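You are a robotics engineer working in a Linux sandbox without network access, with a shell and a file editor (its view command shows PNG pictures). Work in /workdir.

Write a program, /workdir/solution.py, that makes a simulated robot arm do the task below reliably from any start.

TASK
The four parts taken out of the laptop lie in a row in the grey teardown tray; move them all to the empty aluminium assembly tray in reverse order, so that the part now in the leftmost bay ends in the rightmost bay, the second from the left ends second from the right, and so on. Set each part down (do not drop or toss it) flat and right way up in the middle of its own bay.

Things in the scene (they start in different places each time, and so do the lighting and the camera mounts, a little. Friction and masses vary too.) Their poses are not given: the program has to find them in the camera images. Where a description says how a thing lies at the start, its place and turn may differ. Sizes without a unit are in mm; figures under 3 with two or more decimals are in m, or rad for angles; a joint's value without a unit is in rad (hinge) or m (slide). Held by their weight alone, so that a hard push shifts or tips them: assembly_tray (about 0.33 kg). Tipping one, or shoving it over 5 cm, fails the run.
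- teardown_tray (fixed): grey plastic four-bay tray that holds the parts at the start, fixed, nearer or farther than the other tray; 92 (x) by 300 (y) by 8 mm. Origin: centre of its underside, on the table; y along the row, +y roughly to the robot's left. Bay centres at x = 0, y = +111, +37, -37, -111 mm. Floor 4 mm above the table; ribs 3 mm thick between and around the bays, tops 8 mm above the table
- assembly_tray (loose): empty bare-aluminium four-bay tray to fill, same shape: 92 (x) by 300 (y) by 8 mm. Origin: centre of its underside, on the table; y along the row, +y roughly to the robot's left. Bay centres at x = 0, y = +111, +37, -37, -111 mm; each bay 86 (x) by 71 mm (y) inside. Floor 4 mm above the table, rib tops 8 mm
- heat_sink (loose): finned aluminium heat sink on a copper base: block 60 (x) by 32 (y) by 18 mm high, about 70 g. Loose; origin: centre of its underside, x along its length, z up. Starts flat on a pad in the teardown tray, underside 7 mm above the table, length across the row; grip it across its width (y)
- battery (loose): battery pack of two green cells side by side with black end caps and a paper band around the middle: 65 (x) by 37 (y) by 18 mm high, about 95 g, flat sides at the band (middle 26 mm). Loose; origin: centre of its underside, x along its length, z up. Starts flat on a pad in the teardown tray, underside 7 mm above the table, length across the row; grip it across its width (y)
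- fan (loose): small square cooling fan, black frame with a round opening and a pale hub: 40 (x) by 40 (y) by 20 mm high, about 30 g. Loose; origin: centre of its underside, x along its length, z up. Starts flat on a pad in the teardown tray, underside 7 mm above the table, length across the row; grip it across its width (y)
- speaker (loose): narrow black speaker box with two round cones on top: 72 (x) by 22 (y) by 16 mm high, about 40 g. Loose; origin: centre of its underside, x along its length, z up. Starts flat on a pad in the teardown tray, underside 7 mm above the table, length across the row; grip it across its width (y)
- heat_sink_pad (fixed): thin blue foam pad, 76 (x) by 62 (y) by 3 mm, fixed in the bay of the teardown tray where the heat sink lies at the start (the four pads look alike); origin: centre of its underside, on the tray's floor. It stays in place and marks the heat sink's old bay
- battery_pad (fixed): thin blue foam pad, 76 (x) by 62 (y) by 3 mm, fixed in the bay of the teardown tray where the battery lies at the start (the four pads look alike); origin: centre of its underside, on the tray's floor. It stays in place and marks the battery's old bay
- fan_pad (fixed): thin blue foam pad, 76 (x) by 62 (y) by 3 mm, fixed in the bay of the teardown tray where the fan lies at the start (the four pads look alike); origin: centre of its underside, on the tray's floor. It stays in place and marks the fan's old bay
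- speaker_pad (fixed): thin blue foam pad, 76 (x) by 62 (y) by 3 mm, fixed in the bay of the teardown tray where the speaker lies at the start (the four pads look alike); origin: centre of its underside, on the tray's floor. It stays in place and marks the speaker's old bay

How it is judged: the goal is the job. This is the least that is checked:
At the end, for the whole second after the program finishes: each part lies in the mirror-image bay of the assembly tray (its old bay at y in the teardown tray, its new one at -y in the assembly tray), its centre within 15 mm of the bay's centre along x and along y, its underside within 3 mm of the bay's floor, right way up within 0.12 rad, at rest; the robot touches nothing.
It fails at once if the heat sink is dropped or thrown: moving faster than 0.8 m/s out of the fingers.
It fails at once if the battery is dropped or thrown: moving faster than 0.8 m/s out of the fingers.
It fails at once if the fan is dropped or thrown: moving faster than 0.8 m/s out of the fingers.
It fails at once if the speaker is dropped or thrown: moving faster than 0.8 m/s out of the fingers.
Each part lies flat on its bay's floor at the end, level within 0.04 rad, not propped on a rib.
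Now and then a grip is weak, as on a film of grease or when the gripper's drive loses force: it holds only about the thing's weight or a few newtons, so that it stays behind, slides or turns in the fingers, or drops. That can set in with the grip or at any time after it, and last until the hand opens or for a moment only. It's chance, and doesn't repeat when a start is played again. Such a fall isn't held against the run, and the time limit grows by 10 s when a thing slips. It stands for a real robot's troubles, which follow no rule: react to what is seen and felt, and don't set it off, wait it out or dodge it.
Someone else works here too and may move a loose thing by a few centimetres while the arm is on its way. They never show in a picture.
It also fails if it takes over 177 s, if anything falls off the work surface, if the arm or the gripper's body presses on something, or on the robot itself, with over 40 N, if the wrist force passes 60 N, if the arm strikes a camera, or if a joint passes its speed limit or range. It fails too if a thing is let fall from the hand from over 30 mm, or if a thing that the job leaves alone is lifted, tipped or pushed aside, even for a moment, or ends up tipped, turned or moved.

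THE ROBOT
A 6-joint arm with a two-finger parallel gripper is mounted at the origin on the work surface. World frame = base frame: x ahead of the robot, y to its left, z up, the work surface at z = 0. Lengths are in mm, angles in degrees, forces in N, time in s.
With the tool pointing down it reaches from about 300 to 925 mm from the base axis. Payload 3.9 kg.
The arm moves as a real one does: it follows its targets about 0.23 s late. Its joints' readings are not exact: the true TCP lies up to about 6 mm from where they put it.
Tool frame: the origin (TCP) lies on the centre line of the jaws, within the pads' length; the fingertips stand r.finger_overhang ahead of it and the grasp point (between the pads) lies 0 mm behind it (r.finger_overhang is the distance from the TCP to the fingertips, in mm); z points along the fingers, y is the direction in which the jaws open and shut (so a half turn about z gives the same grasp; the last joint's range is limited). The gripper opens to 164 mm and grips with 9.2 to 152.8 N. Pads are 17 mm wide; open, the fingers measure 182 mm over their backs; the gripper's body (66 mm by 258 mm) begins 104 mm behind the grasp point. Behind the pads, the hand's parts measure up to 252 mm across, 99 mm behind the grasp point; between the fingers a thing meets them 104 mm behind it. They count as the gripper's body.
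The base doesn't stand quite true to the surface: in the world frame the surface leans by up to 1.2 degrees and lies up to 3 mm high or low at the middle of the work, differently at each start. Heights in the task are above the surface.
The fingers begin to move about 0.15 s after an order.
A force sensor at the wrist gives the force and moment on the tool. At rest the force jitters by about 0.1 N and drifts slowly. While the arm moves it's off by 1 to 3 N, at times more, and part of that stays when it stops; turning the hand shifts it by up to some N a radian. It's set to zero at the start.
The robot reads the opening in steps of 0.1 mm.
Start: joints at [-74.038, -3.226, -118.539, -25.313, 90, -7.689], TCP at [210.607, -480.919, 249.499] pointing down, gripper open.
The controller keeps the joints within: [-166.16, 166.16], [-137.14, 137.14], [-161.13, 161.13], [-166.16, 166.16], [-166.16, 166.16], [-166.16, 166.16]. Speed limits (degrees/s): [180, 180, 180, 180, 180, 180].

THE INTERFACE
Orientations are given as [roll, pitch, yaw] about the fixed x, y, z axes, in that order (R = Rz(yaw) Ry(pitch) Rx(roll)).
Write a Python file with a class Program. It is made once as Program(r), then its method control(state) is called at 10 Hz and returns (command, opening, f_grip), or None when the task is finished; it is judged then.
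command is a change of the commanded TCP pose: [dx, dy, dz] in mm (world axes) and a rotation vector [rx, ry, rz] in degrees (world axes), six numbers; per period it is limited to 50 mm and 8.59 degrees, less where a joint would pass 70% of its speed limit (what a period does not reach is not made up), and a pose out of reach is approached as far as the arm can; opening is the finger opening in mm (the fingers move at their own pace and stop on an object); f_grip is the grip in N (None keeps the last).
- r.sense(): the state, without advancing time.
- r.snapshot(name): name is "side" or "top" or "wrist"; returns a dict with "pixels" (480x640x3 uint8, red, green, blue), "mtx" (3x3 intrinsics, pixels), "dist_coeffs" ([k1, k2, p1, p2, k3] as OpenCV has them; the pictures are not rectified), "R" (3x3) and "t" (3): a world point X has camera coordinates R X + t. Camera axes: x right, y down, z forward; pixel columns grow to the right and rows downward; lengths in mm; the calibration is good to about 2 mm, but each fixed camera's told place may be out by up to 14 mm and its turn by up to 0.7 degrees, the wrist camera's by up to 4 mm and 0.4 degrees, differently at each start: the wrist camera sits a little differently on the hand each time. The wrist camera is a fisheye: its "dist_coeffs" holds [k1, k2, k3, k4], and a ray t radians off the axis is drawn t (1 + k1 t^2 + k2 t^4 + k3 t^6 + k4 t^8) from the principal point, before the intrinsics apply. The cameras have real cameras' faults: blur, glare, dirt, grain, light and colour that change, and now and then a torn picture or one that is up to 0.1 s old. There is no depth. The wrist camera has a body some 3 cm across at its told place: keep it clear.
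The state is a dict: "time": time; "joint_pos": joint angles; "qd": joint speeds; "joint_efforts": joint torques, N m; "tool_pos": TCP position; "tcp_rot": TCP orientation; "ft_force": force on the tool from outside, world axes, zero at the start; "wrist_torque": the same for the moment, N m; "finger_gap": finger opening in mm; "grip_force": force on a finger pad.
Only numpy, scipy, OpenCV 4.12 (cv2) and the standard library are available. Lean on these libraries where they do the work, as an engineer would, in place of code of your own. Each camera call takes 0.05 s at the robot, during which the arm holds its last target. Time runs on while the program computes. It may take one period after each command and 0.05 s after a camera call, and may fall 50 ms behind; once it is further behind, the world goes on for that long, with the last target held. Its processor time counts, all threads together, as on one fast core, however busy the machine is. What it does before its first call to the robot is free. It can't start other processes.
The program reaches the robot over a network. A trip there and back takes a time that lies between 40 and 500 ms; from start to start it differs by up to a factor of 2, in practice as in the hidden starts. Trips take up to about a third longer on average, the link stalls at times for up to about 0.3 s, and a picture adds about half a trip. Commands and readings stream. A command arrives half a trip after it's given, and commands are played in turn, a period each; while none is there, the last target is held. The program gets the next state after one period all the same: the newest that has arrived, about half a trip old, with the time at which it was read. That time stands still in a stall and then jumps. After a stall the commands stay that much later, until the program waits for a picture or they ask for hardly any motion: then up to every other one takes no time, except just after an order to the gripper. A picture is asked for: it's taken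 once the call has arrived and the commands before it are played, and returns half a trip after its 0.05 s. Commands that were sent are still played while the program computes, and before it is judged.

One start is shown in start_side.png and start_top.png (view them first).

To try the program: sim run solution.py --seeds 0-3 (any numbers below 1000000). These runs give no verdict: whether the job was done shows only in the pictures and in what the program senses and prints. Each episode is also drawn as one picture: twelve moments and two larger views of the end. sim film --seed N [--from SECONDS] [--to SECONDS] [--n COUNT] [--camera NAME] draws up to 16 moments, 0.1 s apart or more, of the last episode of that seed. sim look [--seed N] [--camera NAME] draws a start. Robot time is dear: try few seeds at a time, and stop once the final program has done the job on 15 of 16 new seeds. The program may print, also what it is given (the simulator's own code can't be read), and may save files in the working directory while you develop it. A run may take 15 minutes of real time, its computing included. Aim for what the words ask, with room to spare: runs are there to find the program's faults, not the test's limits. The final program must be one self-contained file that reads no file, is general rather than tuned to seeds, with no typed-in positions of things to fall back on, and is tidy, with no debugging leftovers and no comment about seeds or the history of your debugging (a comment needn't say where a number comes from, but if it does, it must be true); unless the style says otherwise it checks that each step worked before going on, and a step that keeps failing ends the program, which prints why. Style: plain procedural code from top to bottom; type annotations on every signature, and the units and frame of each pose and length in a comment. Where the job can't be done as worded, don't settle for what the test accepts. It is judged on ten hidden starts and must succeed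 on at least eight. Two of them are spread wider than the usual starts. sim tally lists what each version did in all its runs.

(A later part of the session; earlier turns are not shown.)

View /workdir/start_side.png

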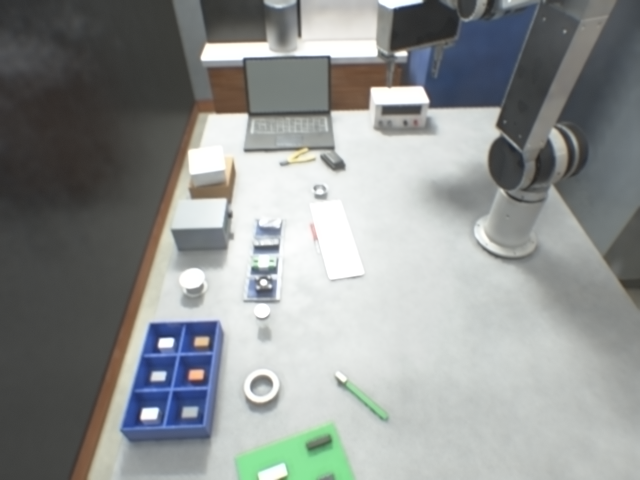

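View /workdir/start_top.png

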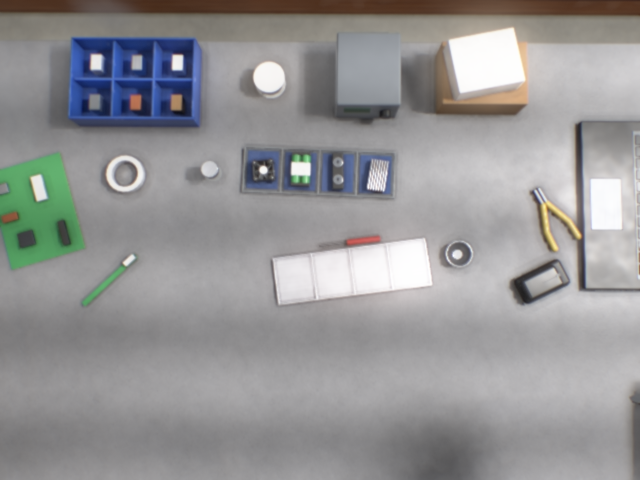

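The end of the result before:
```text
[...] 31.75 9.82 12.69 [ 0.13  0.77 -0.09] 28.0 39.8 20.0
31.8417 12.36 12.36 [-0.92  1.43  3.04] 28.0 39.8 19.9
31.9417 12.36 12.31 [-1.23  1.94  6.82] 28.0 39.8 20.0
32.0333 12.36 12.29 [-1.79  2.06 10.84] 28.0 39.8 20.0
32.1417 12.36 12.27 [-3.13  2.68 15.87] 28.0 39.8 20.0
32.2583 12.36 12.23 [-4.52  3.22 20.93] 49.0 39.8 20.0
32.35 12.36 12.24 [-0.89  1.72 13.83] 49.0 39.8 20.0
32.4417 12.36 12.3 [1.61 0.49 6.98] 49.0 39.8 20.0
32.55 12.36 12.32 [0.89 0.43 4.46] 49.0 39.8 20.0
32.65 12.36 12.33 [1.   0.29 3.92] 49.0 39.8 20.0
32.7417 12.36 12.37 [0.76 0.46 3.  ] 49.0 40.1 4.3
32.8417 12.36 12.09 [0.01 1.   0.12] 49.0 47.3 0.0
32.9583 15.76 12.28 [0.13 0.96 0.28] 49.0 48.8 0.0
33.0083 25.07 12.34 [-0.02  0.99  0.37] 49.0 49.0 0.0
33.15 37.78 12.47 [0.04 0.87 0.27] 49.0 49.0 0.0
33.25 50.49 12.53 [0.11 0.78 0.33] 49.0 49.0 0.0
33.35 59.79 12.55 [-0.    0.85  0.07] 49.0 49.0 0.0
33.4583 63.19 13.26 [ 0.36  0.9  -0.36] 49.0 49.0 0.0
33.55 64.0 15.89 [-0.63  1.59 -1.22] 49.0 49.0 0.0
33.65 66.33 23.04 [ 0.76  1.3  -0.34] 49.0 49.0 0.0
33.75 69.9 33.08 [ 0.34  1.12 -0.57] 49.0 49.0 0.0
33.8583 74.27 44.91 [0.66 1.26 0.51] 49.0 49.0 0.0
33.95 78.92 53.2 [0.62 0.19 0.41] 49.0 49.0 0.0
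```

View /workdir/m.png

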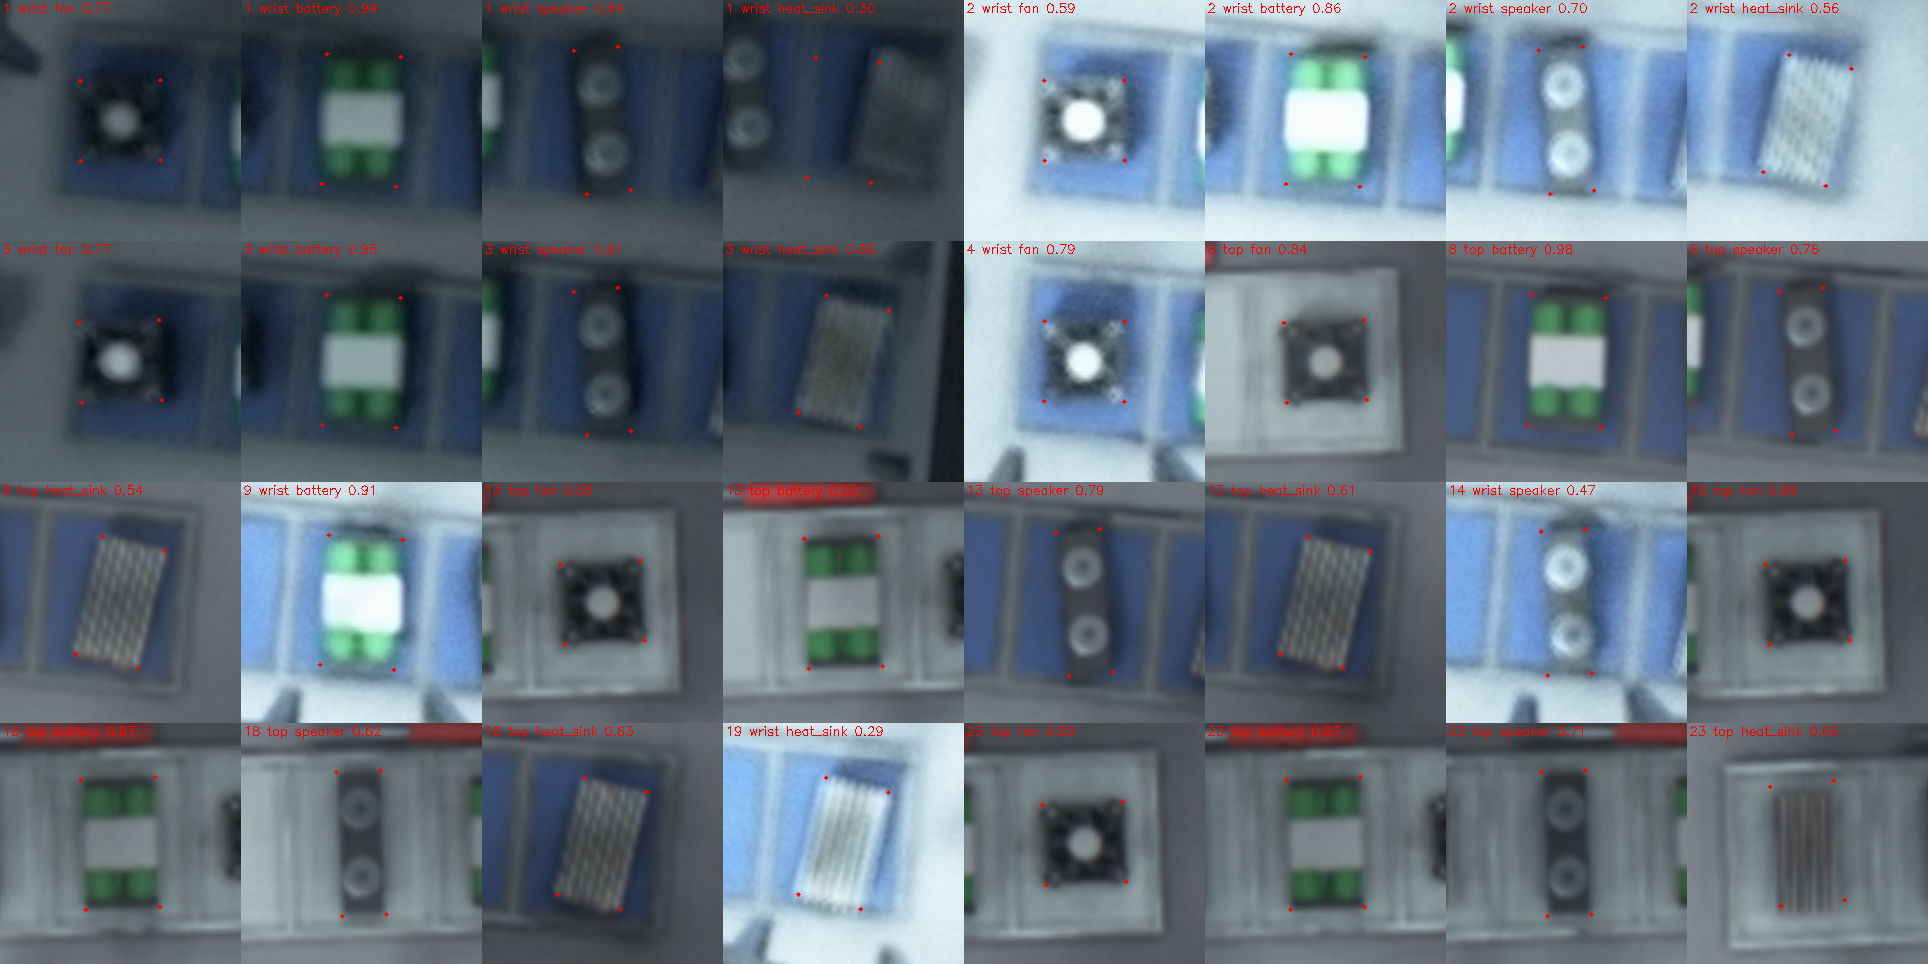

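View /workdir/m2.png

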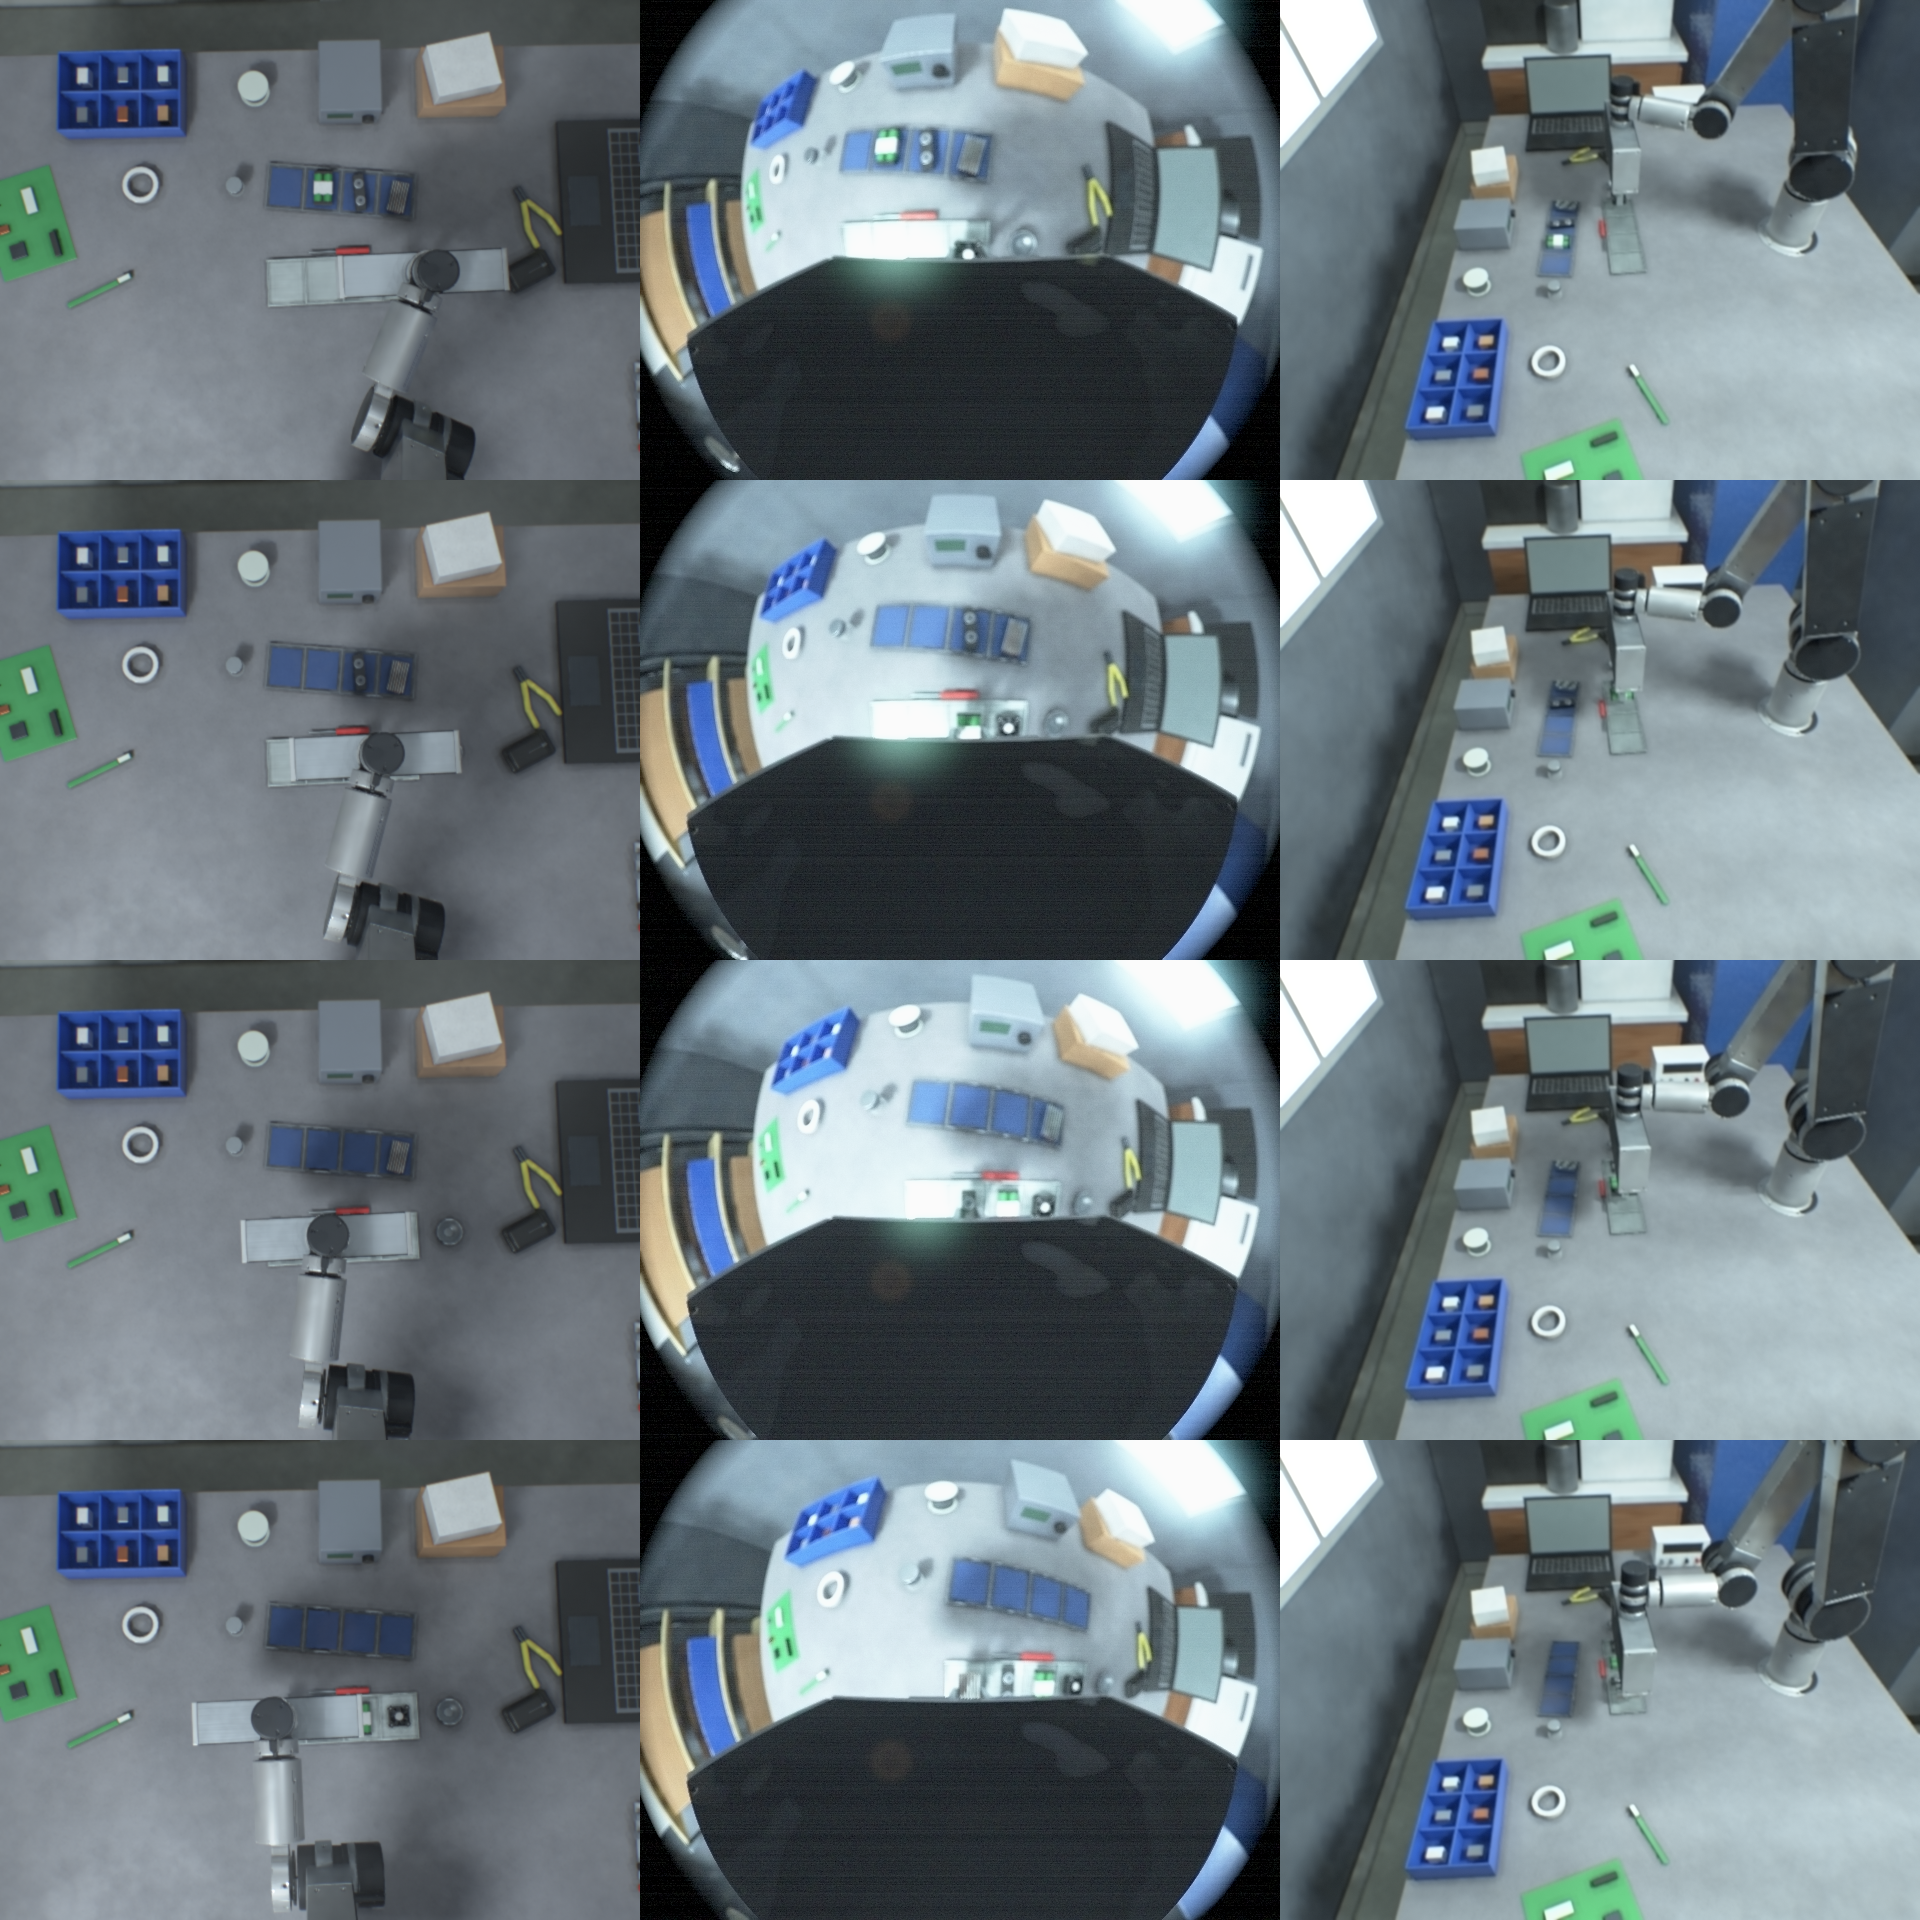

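```bash
cd /workdir; cat > ed.py <<'E'
s=open('solution.py').read()
def between(a,b,new):
    global s
    i=s.index(a);j=s.index(b,i);s=s[:i]+new+s[j:]
def rep(a,b):
    global s
    assert s.count(a)==1,(a,s.count(a));s=s.replace(a,b)
def save(): open('solution.py','w').write(s)
E
python3 - <<'E'
from ed import *
between('def spread','def tray_scorer','''def spread(image: Array, shape: tuple[int, ...]) -> Array:
    """Sum of squared deviations from the mean colour in a window (odd rows, columns), wherever it fits."""
    rows, cols = shape[:2]
    sums, squares = (cv2.boxFilter(i, cv2.CV_64F, (cols, rows), normalize=False) for i in (image, image ** 2))
    deviations = np.atleast_3d(squares - sums ** 2 / (rows * cols)).sum(-1)
    return deviations[rows // 2:-(rows // 2), cols // 2:-(cols // 2)]


def part_scorer(name: str, step: float) -> tuple[Array, Callable[[Array], Array]]:
    """Half size (mm) of a part's template, and a function that scores it (up to 1) all over a plan view.

    step is the plan view's mm per pixel. The part may lie on a plain background of any colour.
    """
    size = np.array(SIZES[name][:2])  # mm
    half = size / 2 + 7  # mm, with a border of background
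    points = grid(half, step)
    sigma, rim = 1.5 / step, round(10 / step)  # pixels
    inside = np.s_[rim:-rim, rim:-rim]
    mask = box(points, size)
    colours = part_colours(name, points)
    marks = blur((colours - np.average(colours, (0, 1), mask)) * mask[..., None], sigma)
    inner_marks = marks[inside] - marks[inside].mean((0, 1))
    outline = blur(mask, sigma) - mask.mean()

    def score_markings(view: Array) -> Array:
        """Match of the markings, weighted by how much of the patch the markings and outline explain."""
        grain = 40.0  # variance per pixel that is put down to noise
        image = blur(view - view.mean((0, 1)), sigma)
        explained = correlate(image, marks) ** 2 + sum(correlate(c, outline) ** 2 for c in cv2.split(image))
        inner_variance = spread(image[inside], inner_marks.shape) + grain * mask[inside].size
        match = correlate(image[inside], inner_marks) / np.sqrt(inner_variance)
        return match * np.sqrt(explained / (spread(image, mask.shape) + grain * mask.size))

    def outline_match(image: Array, noise: float) -> Array:
        """Correlation of a one-channel image, whose noise is given, with the part's outline."""
        return correlate(image, outline) / np.sqrt(spread(image, mask.shape) + noise ** 2 * mask.size)

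    def score_fins(view: Array) -> Array:
        """Match of the outline to the ripple of the fins, to the copper tint and to brightness."""
        red, green, blue = cv2.split(np.log(view + 10))
        grey = (red + green + blue) / 3
        across, along = (np.abs(grey - cv2.GaussianBlur(grey, k, 2 / step)) for k in ((15, 1), (1, 15)))
        ripple = np.tanh(blur(across - along, 2 / step) / 0.1)
        return (0.4 * outline_match(ripple, 0.08) + 0.35 * outline_match(blur(red - blue, sigma), 0.03)
                + 0.25 * np.abs(outline_match(blur(grey, sigma), 0.05)))

    return half, score_fins if name == "heat_sink" else score_markings


''')
between('PERIOD = 0.1','\n\n# ----','''PERIOD = 0.1  # s
FREE_SPEED, CARRY_SPEED, LIFT_SPEED, LOWER_SPEED = 380.0, 250.0, 100.0, 50.0  # mm/s
PROBE_SPEED, SET_SPEED = 1.6, 2.5  # mm/s; the arm is stiff and reacts late, so contact must be slow
ACCELERATION = 900.0  # mm/s^2
TURN_SPEED = 80.0  # deg/s
GRIP_FORCE, TOUCH_FORCE = 15.0, 2.0  # N
GRIP_HEIGHT = 5.0  # mm from a part's underside up to the fingertips, which keeps them above the ribs
CARRY_LEVEL, HOVER_LEVEL = 41.0, 60.0  # mm, fingertips above the surface
PLACE_TOLERANCE = 7.0  # mm from the middle of the bay, along the tray's x and y
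TRIES = 4
''')
rep('''    # The surface's world z''','''    side_offset: Array = field(default_factory=lambda: np.zeros(3))  # world pose by side camera minus true pose
    # The surface's world z''')
rep('np.diag([3.0, 0.012, 0.008])','np.diag([2.5, 0.012, 0.005])')
rep('''    goal_ys:''','''    unseen: set[str] = field(default_factory=set)  # parts that the last survey did not find
    goal_ys:''')
between('def support_level','def goal_pose','''def footprint(pose: Array, size: tuple[float, ...]) -> Array:
    """World points (mm), 1 mm apart, that fill a rectangle of this size (mm) at a world pose."""
    return grid(np.array(size[:2]) / 2, 1.0) @ turn(pose[2]).T + pose[:2]


def support_level(job: Job, pose: Array, size: tuple[float, ...]) -> float:
    """Highest level (mm) of table or tray under a rectangle of this size (mm) at a world pose."""
    level = 0.0
    for tray, floor in (("teardown_tray", PAD_LEVEL), ("assembly_tray", FLOOR_LEVEL)):
        points = relative(job.trays[tray], footprint(pose, size))  # mm, tray frame
        on_tray = box(points, TRAY_SIZE) > 0.5
        in_bay = sum(box(points, BAY_SIZE, (0, y)) for y in BAY_YS) > 0.1
        level = max(level, float((on_tray * np.where(in_bay, floor, RIB_LEVEL)).max()))
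    return level


def overlap(job: Job, name: str, pose: Array, size: tuple[float, ...]) -> float:
    """Area (mm^2) that parts other than the named one share with a rectangle (mm) at a world pose."""
    xy = footprint(pose, size)  # mm, world
    return float(sum(box(relative(job.parts[n], xy), SIZES[n][:2]).sum() for n in SIZES if n != name))


def top_z(job: Job, name: str, pose: Array) -> float:
    """World z (mm) of the top of a part or tray that lies at a world pose."""
    level = support_level(job, pose, SIZES[name]) + SIZES[name][2] if name in SIZES else RIB_LEVEL  # mm
    return surface_z(job, pose) + level


''')
rep('''def project(''','''def differ(a: Array, b: Array, distance: float) -> bool:
    """Whether two world poses are more than a distance (mm) apart or clearly turned against each other."""
    return bool(np.hypot(*(a - b)[:2]) > distance or abs(a[2] - b[2]) > 8)


def project(''')
between('def feel_down','def open_fingers','''def feel_down(job: Job, lowest_z: float, speed: float) -> Steps:
    """Creep down at speed (mm/s) to a contact; return the fingertips' world z (mm), or None at lowest_z (mm)."""
    forces = [job.state["ft_force"][2]]  # N, world z
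    lag = 8  # periods until an order shows in the readings
    for _ in range(int(max(job.target[2] - lowest_z, 0) / (speed * PERIOD)) + lag):
        yield step_to(job, job.target - [0, 0, np.clip(job.target[2] - lowest_z, 0, speed * PERIOD), 0])
        if job.state["ft_force"][2] - np.median(forces) > TOUCH_FORCE:
            z = fingertips(job)[2]
            for relief in (1.5, 0.3):  # mm above the contact; overshooting takes the load off sooner
                yield step_to(job, np.r_[job.target[:2], z + relief, job.target[3]])
            return z
        if has_slipped(job):
            break
        forces.append(job.state["ft_force"][2])
    return None


''')
rep('width - 12.0','width - 5.5')
between('def calibrate','class Program','''def sight_parts(job: Job, picture: Picture, reach: float) -> tuple[Array, Array]:
    """Pixels of the middles of the parts' tops, sought within reach (mm), and which of them were found."""
    tops, found = [], []  # mm, world
    for name, guess in job.parts.items():
        z = PAD_LEVEL + SIZES[name][2]  # mm, world
        pose, score = locate(picture, name, guess, z, (reach, reach, 8))
        tops.append([*pose[:2], z])
        found.append(score > MIN_SCORES[name])
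    return project(picture, np.array(tops)), np.array(found)


def fit_cameras(job: Job, views: list[tuple[str, Picture]]) -> bool:
    """Fit the camera corrections and the surface to views (camera, picture) of the parts; False if they disagree."""
    sightings = [sight_parts(job, picture, 4 if camera == "top" else 36) for camera, picture in views]
    pixels, used = (np.array(column) for column in zip(*sightings))
    levels = np.array([PAD_LEVEL + SIZES[name][2] for name in job.parts])  # mm
    # Unknowns: top camera fix (6), wrist camera fix (6), surface plane (3), the parts' world x, y (mm).
    unknowns = np.r_[np.zeros(15), np.ravel([pose[:2] for pose in job.parts.values()])]
    priors = np.r_[[0.4] * 3, [8.0] * 3, [0.25] * 3, [2.5] * 3, 4.0, 0.012, 0.012]  # standard deviations

    def misfit(values: Array) -> Array:
        """Departures from the priors and from the sightings, in standard deviations."""
        fixes = {"top": values[:6], "wrist": values[6:12]}
        xy = values[15:].reshape(-1, 2)  # mm, world
        tops = np.c_[xy, values[12] + (xy - WORK_CENTRE[:2]) @ values[13:15] + levels]  # mm, world
        expected = np.array([project(corrected(picture, fixes[camera]), tops) for camera, picture in views])
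        return np.r_[values[:15] / priors, np.ravel((expected - pixels) * used[..., None]) / PIXEL_NOISE]

    for _ in range(2):  # the second pass leaves out the outliers of the first
        fit = least_squares(misfit, unknowns, x_scale=np.r_[priors, [5.0] * 8], loss="soft_l1", f_scale=1.5,
                            ftol=1e-5, max_nfev=60)
        unknowns = fit.x
        used &= np.linalg.norm(fit.fun[15:].reshape(pixels.shape), axis=-1) < 4
    print('calib', fit.x[:13].round(1), fit.x[13:15] * 1000, used.sum(1), np.abs(fit.fun[15:]).max().round(1))  #DBG
    if (used & used[0]).sum(1).min() < 2:
        return False
    job.fixes, job.plane = {"top": unknowns[:6], "wrist": unknowns[6:12]}, unknowns[12:15]
    for pose, xy in zip(job.parts.values(), unknowns[15:].reshape(-1, 2)):
        pose[:2] = xy
    return True


def stand_back(job: Job) -> Steps:
    """Take the hand towards the base, out of the fixed cameras' view of the trays."""
    nearest = min(pose[0] for pose in [*job.trays.values(), *job.parts.values()])  # mm, world x
    pose = np.array([max(nearest - 125, 315), job.target[1], 0])  # world
    yield from rise(job, HOVER_LEVEL)
    yield from move(job, pose, reachable_z(pose, 90.0))


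def calibrate(job: Job, top_picture: Picture) -> Steps:
    """Tie the cameras to the arm by viewing the parts with the hand turned three ways."""
    for _ in range(TRIES):
        views = [("top", top_picture)]
        for x, y, yaw in ((-10, 135, -90), (-60, -14, 0), (10, -135, 90)):  # mm, mm, deg, teardown tray frame
            hand = shifted(job.trays["teardown_tray"], x, y) + [0, 0, yaw]  # world pose
            yield from move(job, hand, reachable_z(hand, 85.0))
            views.append(("wrist", job.r.snapshot("wrist")))
        yield from stand_back(job)
        if fit_cameras(job, views):
            top_picture = corrected(top_picture, job.fixes["top"])
            for tray, pose in job.trays.items():
                job.trays[tray], _ = locate(top_picture, tray, pose, top_z(job, tray, pose), (36, 36, 1.5))
            return
        top_picture = find_scene(job)
    raise JobFailed("the wrist and top cameras do not agree on where the parts are")


def track_tray(job: Job, picture: Picture) -> bool:
    """Update the assembly tray's pose from a top picture; return whether it lies where it was thought to."""
    old = job.trays["assembly_tray"]  # world pose
    new, score = locate(picture, "assembly_tray", old, top_z(job, "assembly_tray", old), (66, 66, 18))
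    if score < MIN_SCORES["assembly_tray"]:
        return False
    job.trays["assembly_tray"] = new
    if differ(old, new, 2.5): print(job.state['time'], 'TRAY MOVED', new - old, score)  #DBG
    return not differ(old, new, 2.5)


def track_part(job: Job, picture: Picture, name: str) -> bool:
    """Update a part's pose from a top picture; return whether it lies where it was thought to."""
    old = job.parts[name]  # world pose
    new, score = locate(picture, name, old, top_z(job, name, old), (16, 16, 16))
    if score < MIN_SCORES[name] + 0.15 or differ(old, new, 4):
        new, _ = locate(picture, name, old * [1, 1, 0], top_z(job, name, old), (110, 110, 88))
        new, score = locate(picture, name, new, top_z(job, name, new), (4, 4, 8))
    if score < MIN_SCORES[name] or differ(old, new, 4): print(job.state['time'], 'PART', name, new - old, score)  #DBG
    if score < MIN_SCORES[name]:
        job.unseen.add(name)
        return False
    symmetry = 90 if SIZES[name][0] == SIZES[name][1] else 180  # deg
    new[2] = (new[2] + symmetry / 2) % symmetry - symmetry / 2
    job.parts[name] = new
    job.unseen.discard(name)
    return not differ(old, new, 4)


def survey(job: Job) -> Steps:
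    """Stand back and find the loose things; whatever has moved is confirmed in a further picture."""
    yield from stand_back(job)
    tray_confirmed = False
    for _ in range(TRIES):
        picture = look(job, "top")
        steady = [track_tray(job, picture)] + [track_part(job, picture, n) for n in SIZES if n != job.held]
        tray_confirmed |= steady[0]
        if all(steady):
            return
    if not tray_confirmed:
        raise JobFailed("cannot find the assembly tray any more")


def align_side_camera(job: Job) -> None:
    """Measure how far the side camera misplaces the assembly tray."""
    tray = job.trays["assembly_tray"]  # world pose
    seen, _ = locate(job.r.snapshot("side"), "assembly_tray", tray, top_z(job, "assembly_tray", tray), (40, 50, 3))
    job.side_offset = seen - tray


def tray_is_unmoved(job: Job, name: str) -> bool:
    """With the hand over a part's bay: whether the tray's uncovered end shows where it is thought to be."""
    tray = job.trays["assembly_tray"]  # world pose
    if abs(job.goal_ys[name]) == max(BAY_YS):
        picture, expected = look(job, "top"), tray
    else:  # over an inner bay the hand may hide the whole tray from above
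        picture, expected = job.r.snapshot("side"), tray + job.side_offset
    # Corners (mm, world) of a box around the gripper's body, widened along x to take in the wrist.
    corners = np.array([[*shifted(job.target[[0, 1, 3]], x, y)[:2], job.target[2] + z]
                        for x in (-150, 150) for y in (-129, 129) for z in (112, 235)])
    hull = cv2.convexHull(project(picture, corners + [*(expected - tray)[:2], 0]).astype(np.int32))
    picture = {**picture, "pixels": cv2.fillConvexPoly(picture["pixels"].copy(), hull, (0, 0, 0))}
    seen, _ = search(picture, "assembly_tray", expected, top_z(job, "assembly_tray", tray), (30, 30, 0), 1.0, 1.0)
    print(job.state['time'], 'check', picture['name'], seen - expected, round(_, 2))  #DBG
    return not differ(seen, expected, 6)


# ---------------------------------------------------------------- picking and placing

def plan_grasp(job: Job, name: str) -> tuple[Array, float]:
    """World pose of the hand and finger opening (mm) that keep the fingers clearest of the other parts."""
    length, width, _ = SIZES[name]  # mm
    pose = job.parts[name]
    options = []
    for yaw in (0, -np.copysign(90, pose[2])) if length == width else (0,):  # deg, part frame
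        for x in (0, -length / 8, length / 8, -length / 4, length / 4):  # mm, part frame
            for play in (14, 8):  # mm of opening beyond the part's width
                hand = shifted(pose + [0, 0, yaw], x, 0)
                fingers = [shifted(hand, 0, side * (width + play + FINGER_THICKNESS) / 2) for side in (-1, 1)]
                clash = sum(overlap(job, name, f, (FINGER_WIDTH + 3, FINGER_THICKNESS + 3)) for f in fingers)
                options.append((clash + abs(x) + abs(yaw) / 30 - play / 3, hand, width + play))
    return min(options, key=itemgetter(0))[1:]


def part_is_unmoved(job: Job, name: str, hand: Array) -> Steps:
    """Stop just short of the hand's world pose and check with the wrist camera that the part is still there."""
    pose, behind = job.parts[name], shifted(hand, -45, 0)  # world poses
    yield from move(job, behind, reachable_z(behind, surface_z(job, pose) + HOVER_LEVEL))
    for _ in range(2):
        seen, score = locate(look(job, "wrist"), name, pose, top_z(job, name, pose), (12, 12, 16))
        print(job.state['time'], 'wrist', name, seen - pose, round(score, 2))  #DBG
        if score > 0.7 * MIN_SCORES[name] and not differ(seen, pose, 3.5):
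            return True
    return False


def lower_fingers(job: Job, name: str, hand: Array, sure: bool) -> Steps:
    """Lower the open fingers around a part, at the hand's world pose; return whether they got there.

    Unless the part is sure to be there and lies freely on a pad, they feel their way.
    """
    pose, height = job.parts[name], SIZES[name][2]  # world pose, mm
    span = (FINGER_WIDTH, job.opening + 2 * FINGER_THICKNESS)  # mm, tool x and y over the fingers
    under_part, under_fingers = support_level(job, pose, SIZES[name]), support_level(job, hand, span)  # mm
    top_level = under_part + height  # mm
    if overlap(job, name, pose, SIZES[name]) > 60:  # it rests partly or wholly on another part
        tallest = max(size[2] for size in SIZES.values())  # mm
        top_level += tallest
        under_part += tallest if overlap(job, name, pose, (2, 2)) > 4 else tallest / 4
    on_pad = box(relative(job.trays["teardown_tray"], pose[:2]), TRAY_SIZE) > 0.5
    grip_level = max(under_part + GRIP_HEIGHT, under_fingers + 1.5)  # mm
    margin = 1 + 2.5 * surface_doubt(job, hand)  # mm
    yield from move(job, hand, surface_z(job, hand) + max(CARRY_LEVEL, top_level + 12))

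    if not (sure and on_pad and overlap(job, name, hand, (SIZES[name][0], span[1])) < 60):
        yield from move(job, hand, surface_z(job, hand) + top_level + margin, LOWER_SPEED)
        z = yield from feel_down(job, surface_z(job, hand) + grip_level, PROBE_SPEED)  # mm, world
        print(job.state['time'], 'careful', z, surface_z(job, hand), under_part, under_fingers)  #DBG
        if z is not None:
            yield from move(job, hand, z + 1.5)
            return z - surface_z(job, hand) < under_part + height - 7
    if margin > GRIP_HEIGHT:  # too unsure of the height: feel for the tray beside the part
        floor_z = surface_z(job, hand) + under_fingers  # mm, world
        yield from move(job, hand, min(floor_z + margin, job.target[2]), LOWER_SPEED)
        z = yield from feel_down(job, floor_z - margin - 2, PROBE_SPEED)
        print(job.state['time'], 'touch', z, floor_z, margin)  #DBG
        if z is None:
            return False
        note_surface(job, hand, z - under_fingers)
        grip_level = max(grip_level, z + 1.5 - surface_z(job, hand))
    yield from move(job, hand, surface_z(job, hand) + grip_level, LOWER_SPEED)
    return True


def pick(job: Job, name: str, insist: bool) -> Steps:
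    """Grip a part and lift it; return whether it is in the hand.

    If the wrist camera cannot confirm the part's place, give up, or with insist go on by feel.
    """
    hand, job.opening = plan_grasp(job, name)
    opening = job.opening  # mm
    sure = yield from part_is_unmoved(job, name, hand)
    if not (sure or insist) or not (yield from open_fingers(job, opening)):
        return False
    if not (yield from lower_fingers(job, name, hand, sure)):
        return False
    if not (yield from close_fingers(job, name)):
        yield from open_fingers(job, opening)
        return False
    job.held_x = relative(hand, job.parts[name][:2])[0]
    yield from rise(job, max(CARRY_LEVEL, job.target[2] - surface_z(job, hand) + 15), LIFT_SPEED)
    yield from settle(job)
    return not has_slipped(job)


def carry(job: Job, name: str) -> Steps:
    """Take the held part over its bay, following the tray if it is moved; return whether it is still held."""
    for attempt in range(TRIES):
        tray, hand = job.trays["assembly_tray"], shifted(goal_pose(job, name), -job.held_x, 0)  # world poses
        yield from move(job, hand, surface_z(job, hand) + CARRY_LEVEL, CARRY_SPEED)
        if has_slipped(job) or (attempt and not tray_moved) or tray_is_unmoved(job, name):
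            return not has_slipped(job)
        yield from survey(job)
        tray_moved = differ(tray, job.trays["assembly_tray"], 2.5)
    raise JobFailed("the assembly tray keeps moving")


def set_down(job: Job, name: str) -> Steps:
    """Lower the held part until it is felt to stand, then let go."""
    hand = job.target[[0, 1, 3]]  # world pose
    rest_z = surface_z(job, hand) + FLOOR_LEVEL + GRIP_HEIGHT  # mm, world, of the fingertips
    margin = 1.5 + 2.5 * surface_doubt(job, hand)  # mm
    free_force = job.state["ft_force"][2]  # N, world z
    yield from move(job, hand, rest_z + margin, LOWER_SPEED)
    if job.state["ft_force"][2] - free_force < 2 * TOUCH_FORCE:  # a part that has slid down stands already
        z = yield from feel_down(job, rest_z - margin - GRIP_HEIGHT, SET_SPEED)  # mm, world
        print(job.state['time'], 'set', z, rest_z, margin)  #DBG
        if z is not None:
            note_surface(job, hand, z - FLOOR_LEVEL - GRIP_HEIGHT)
        elif not has_slipped(job):
            raise JobFailed(f"the {name} does not meet the floor of its bay")
    yield from wait(job, 2)
    if not (yield from open_fingers(job, SIZES[name][1] + 9.0)):
        raise JobFailed(f"the fingers do not let go of the {name}")


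# ---------------------------------------------------------------- the job

def run(job: Job) -> Steps:
    """Move one part at a time, until a fresh look shows every part in the middle of its bay."""
    top_picture = find_scene(job)
    yield from wait(job, 1)
    job.target = fingertips(job)
    yield from calibrate(job, top_picture)
    yield from survey(job)
    align_side_camera(job)
    attempts = dict.fromkeys(SIZES, 0)
    while waiting := [name for name in SIZES if name not in job.unseen and not is_placed(job, name)]:
        name = waiting[0]
        if attempts[name] > TRIES:
            raise JobFailed(f"the {name} is not in its bay after {attempts[name]} attempts")
        if (yield from pick(job, name, insist=attempts[name] > 0)) and (yield from carry(job, name)):
            yield from set_down(job, name)
        if has_slipped(job):
            print(f"The {name} slipped from the fingers.")
            job.held = None
        attempts[name] += 1
        yield from survey(job)
    if job.unseen:
        raise JobFailed(f"cannot find the {', '.join(sorted(job.unseen))} lying right way up")
    print("All four parts lie in their bays.")


''')
rep('''    # Correction of each''','''    held_x: float = 0.0  # its centre along the tool's x, mm
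    # Correction of each''')
rep('from itertools import permutations\n','from itertools import permutations\nfrom operator import itemgetter\n')
rep('''def step_to(''','''def take_reading(job: Job, state: dict[str, Any]) -> None:
    """Store the robot's newest state; a held part goes with the hand for as long as it is felt."""
    job.state = state
    if job.held and not has_slipped(job):
        job.parts[job.held] = shifted(fingertips(job)[[0, 1, 3]], job.held_x, 0)


def step_to(''')
rep('self.job.state = state','take_reading(self.job, state)')
rep('''    for attempt in range(TRIES):
        tray, hand''','''    tray_moved = True  # as far as is known
    for _ in range(TRIES):
        tray, hand''')
rep('(attempt and not tray_moved)','not tray_moved')
rep('''    for phase in np.linspace(0, np.pi, int(seconds / PERIOD) + 2)[1:]:
        yield step_to(job, start + change * (1 - np.cos(phase)) / 2)
        if has_slipped(job):
            return
''','''    for phase in np.linspace(0, np.pi, int(seconds / PERIOD) + 2)[1:]:
        if has_slipped(job):
            return
        yield step_to(job, start + change * (1 - np.cos(phase)) / 2)
''')
rep('''    yield from stand_back(job)
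    tray_confirmed''','''    yield from stand_back(job)
    if has_slipped(job):
        return
    tray_confirmed''')
rep('''at up to speed (mm/s)."""
    start''','''at up to speed (mm/s); a slip stops it."""
    start''')
save()
E
cat > t2.py <<'E'
from show import *
import time
Sh,T,Lo=load('00605');A=[]
for idx,cam,n,g,z,re,(p,sc) in Lo[18:]:
    d=s.corrected(Sh[idx],Sh[idx]['fix'])
    if n=='heat_sink':
        q,c=s.locate(d,n,g,z,re);print(idx,cam,q-g,c);A.append(crop(d,q,z,s.SIZES[n],txt='%.2f'%c))
# best false matches: the empty assembly tray and clutter
for i in [*range(1,13),*range(14,38)]:
    d=look(i);T,_=s.locate(d,'teardown_tray',s.WORK_CENTRE,8,(150,200,10))
    R=sorted([s.locate(d,'heat_sink',s.shifted(T,0,y),25,(16,20,24)) for y in s.BAY_YS],key=lambda r:-r[1])
    A.append(crop(d,R[0][0],25,(60,32),txt='%.2f %.2f'%(R[0][1],R[1][1])))
    if i<13:
      B,_=s.locate(d,'assembly_tray',s.WORK_CENTRE,8,(170,220,10))
      o=[];t=time.time()
      for n in s.SIZES:
        p,c=s.locate(d,n,s.shifted(B,0,-150)*[1,1,0],20,(50,110,88));o+=[n,s.relative(B,p[:2]).round(),round(c,2)]
      print(*o,round(time.time()-t,1))
mont(A,9)
E
python3 t2.py
```

View /workdir/m.png

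```text
1 wrist [20.77 -8.65  6.32] 0.33685750578451756
2 wrist [15.14 -9.47  5.54] 0.41486001724640464
3 wrist [ 11.63 -18.45   0.21] 0.490906755546764
8 top [-1.4  -0.25  3.32] 0.6041170660631696
13 top [ 0.04 -1.2   4.34] 0.6371757440535167
18 top [-0.86 -1.08  3.8 ] 0.6383004232219953
19 wrist [ 0.21  0.26 -2.33] 0.4700444827488668
23 top [ 0.74 -0.64  1.29] 0.7397263591103744
fan [   9. -224.] 0.36 battery [ -26. -130.] 0.25 speaker [  21. -208.] 0.28 heat_sink [ 56. -60.] 0.48 0.8
fan [  12. -218.] 0.48 battery [ -15. -114.] 0.27 speaker [  32. -222.] 0.26 heat_sink [  55. -100.] 0.26 0.8
fan [   1. -234.] 0.39 battery [  10. -179.] 0.3 speaker [  16. -242.] 0.31 heat_sink [  10. -199.] 0.29 0.5
fan [   1. -233.] 0.49 battery [  14. -179.] 0.28 speaker [ -17. -243.] 0.29 heat_sink [ 53. -75.] 0.4 0.5
fan [   4. -196.] 0.31 battery [-114. -110.] 0.46 speaker [ -38. -106.] 0.24 heat_sink [ 51. -52.] 0.44 0.5
fan [   1. -220.] 0.34 battery [-24. -31.] 0.36 speaker [  29. -115.] 0.16 heat_sink [ 106. -132.] 0.3 0.5
fan [   2. -220.] 0.27 battery [  28. -128.] 0.26 speaker [  34. -112.] 0.15 heat_sink [  33. -115.] 0.28 0.5
fan [ -25. -219.] 0.3 battery [ -16. -103.] 0.32 speaker [ -40. -210.] 0.25 heat_sink [ 78. -95.] 0.33 0.5
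fan [  13. -208.] 0.4 battery [  26. -117.] 0.32 speaker [  28. -194.] 0.24 heat_sink [  10. -184.] 0.34 0.5
fan [  -1. -230.] 0.51 battery [-20. -50.] 0.29 speaker [  16. -239.] 0.3 heat_sink [ 54. -72.] 0.41 0.5
fan [   7. -222.] 0.44 battery [ -25. -127.] 0.33 speaker [  26. -220.] 0.27 heat_sink [ -87. -100.] 0.34 0.5
fan [   7. -220.] 0.34 battery [  22. -102.] 0.53 speaker [  29. -111.] 0.25 heat_sink [ -78. -177.] 0.27 0.5
```

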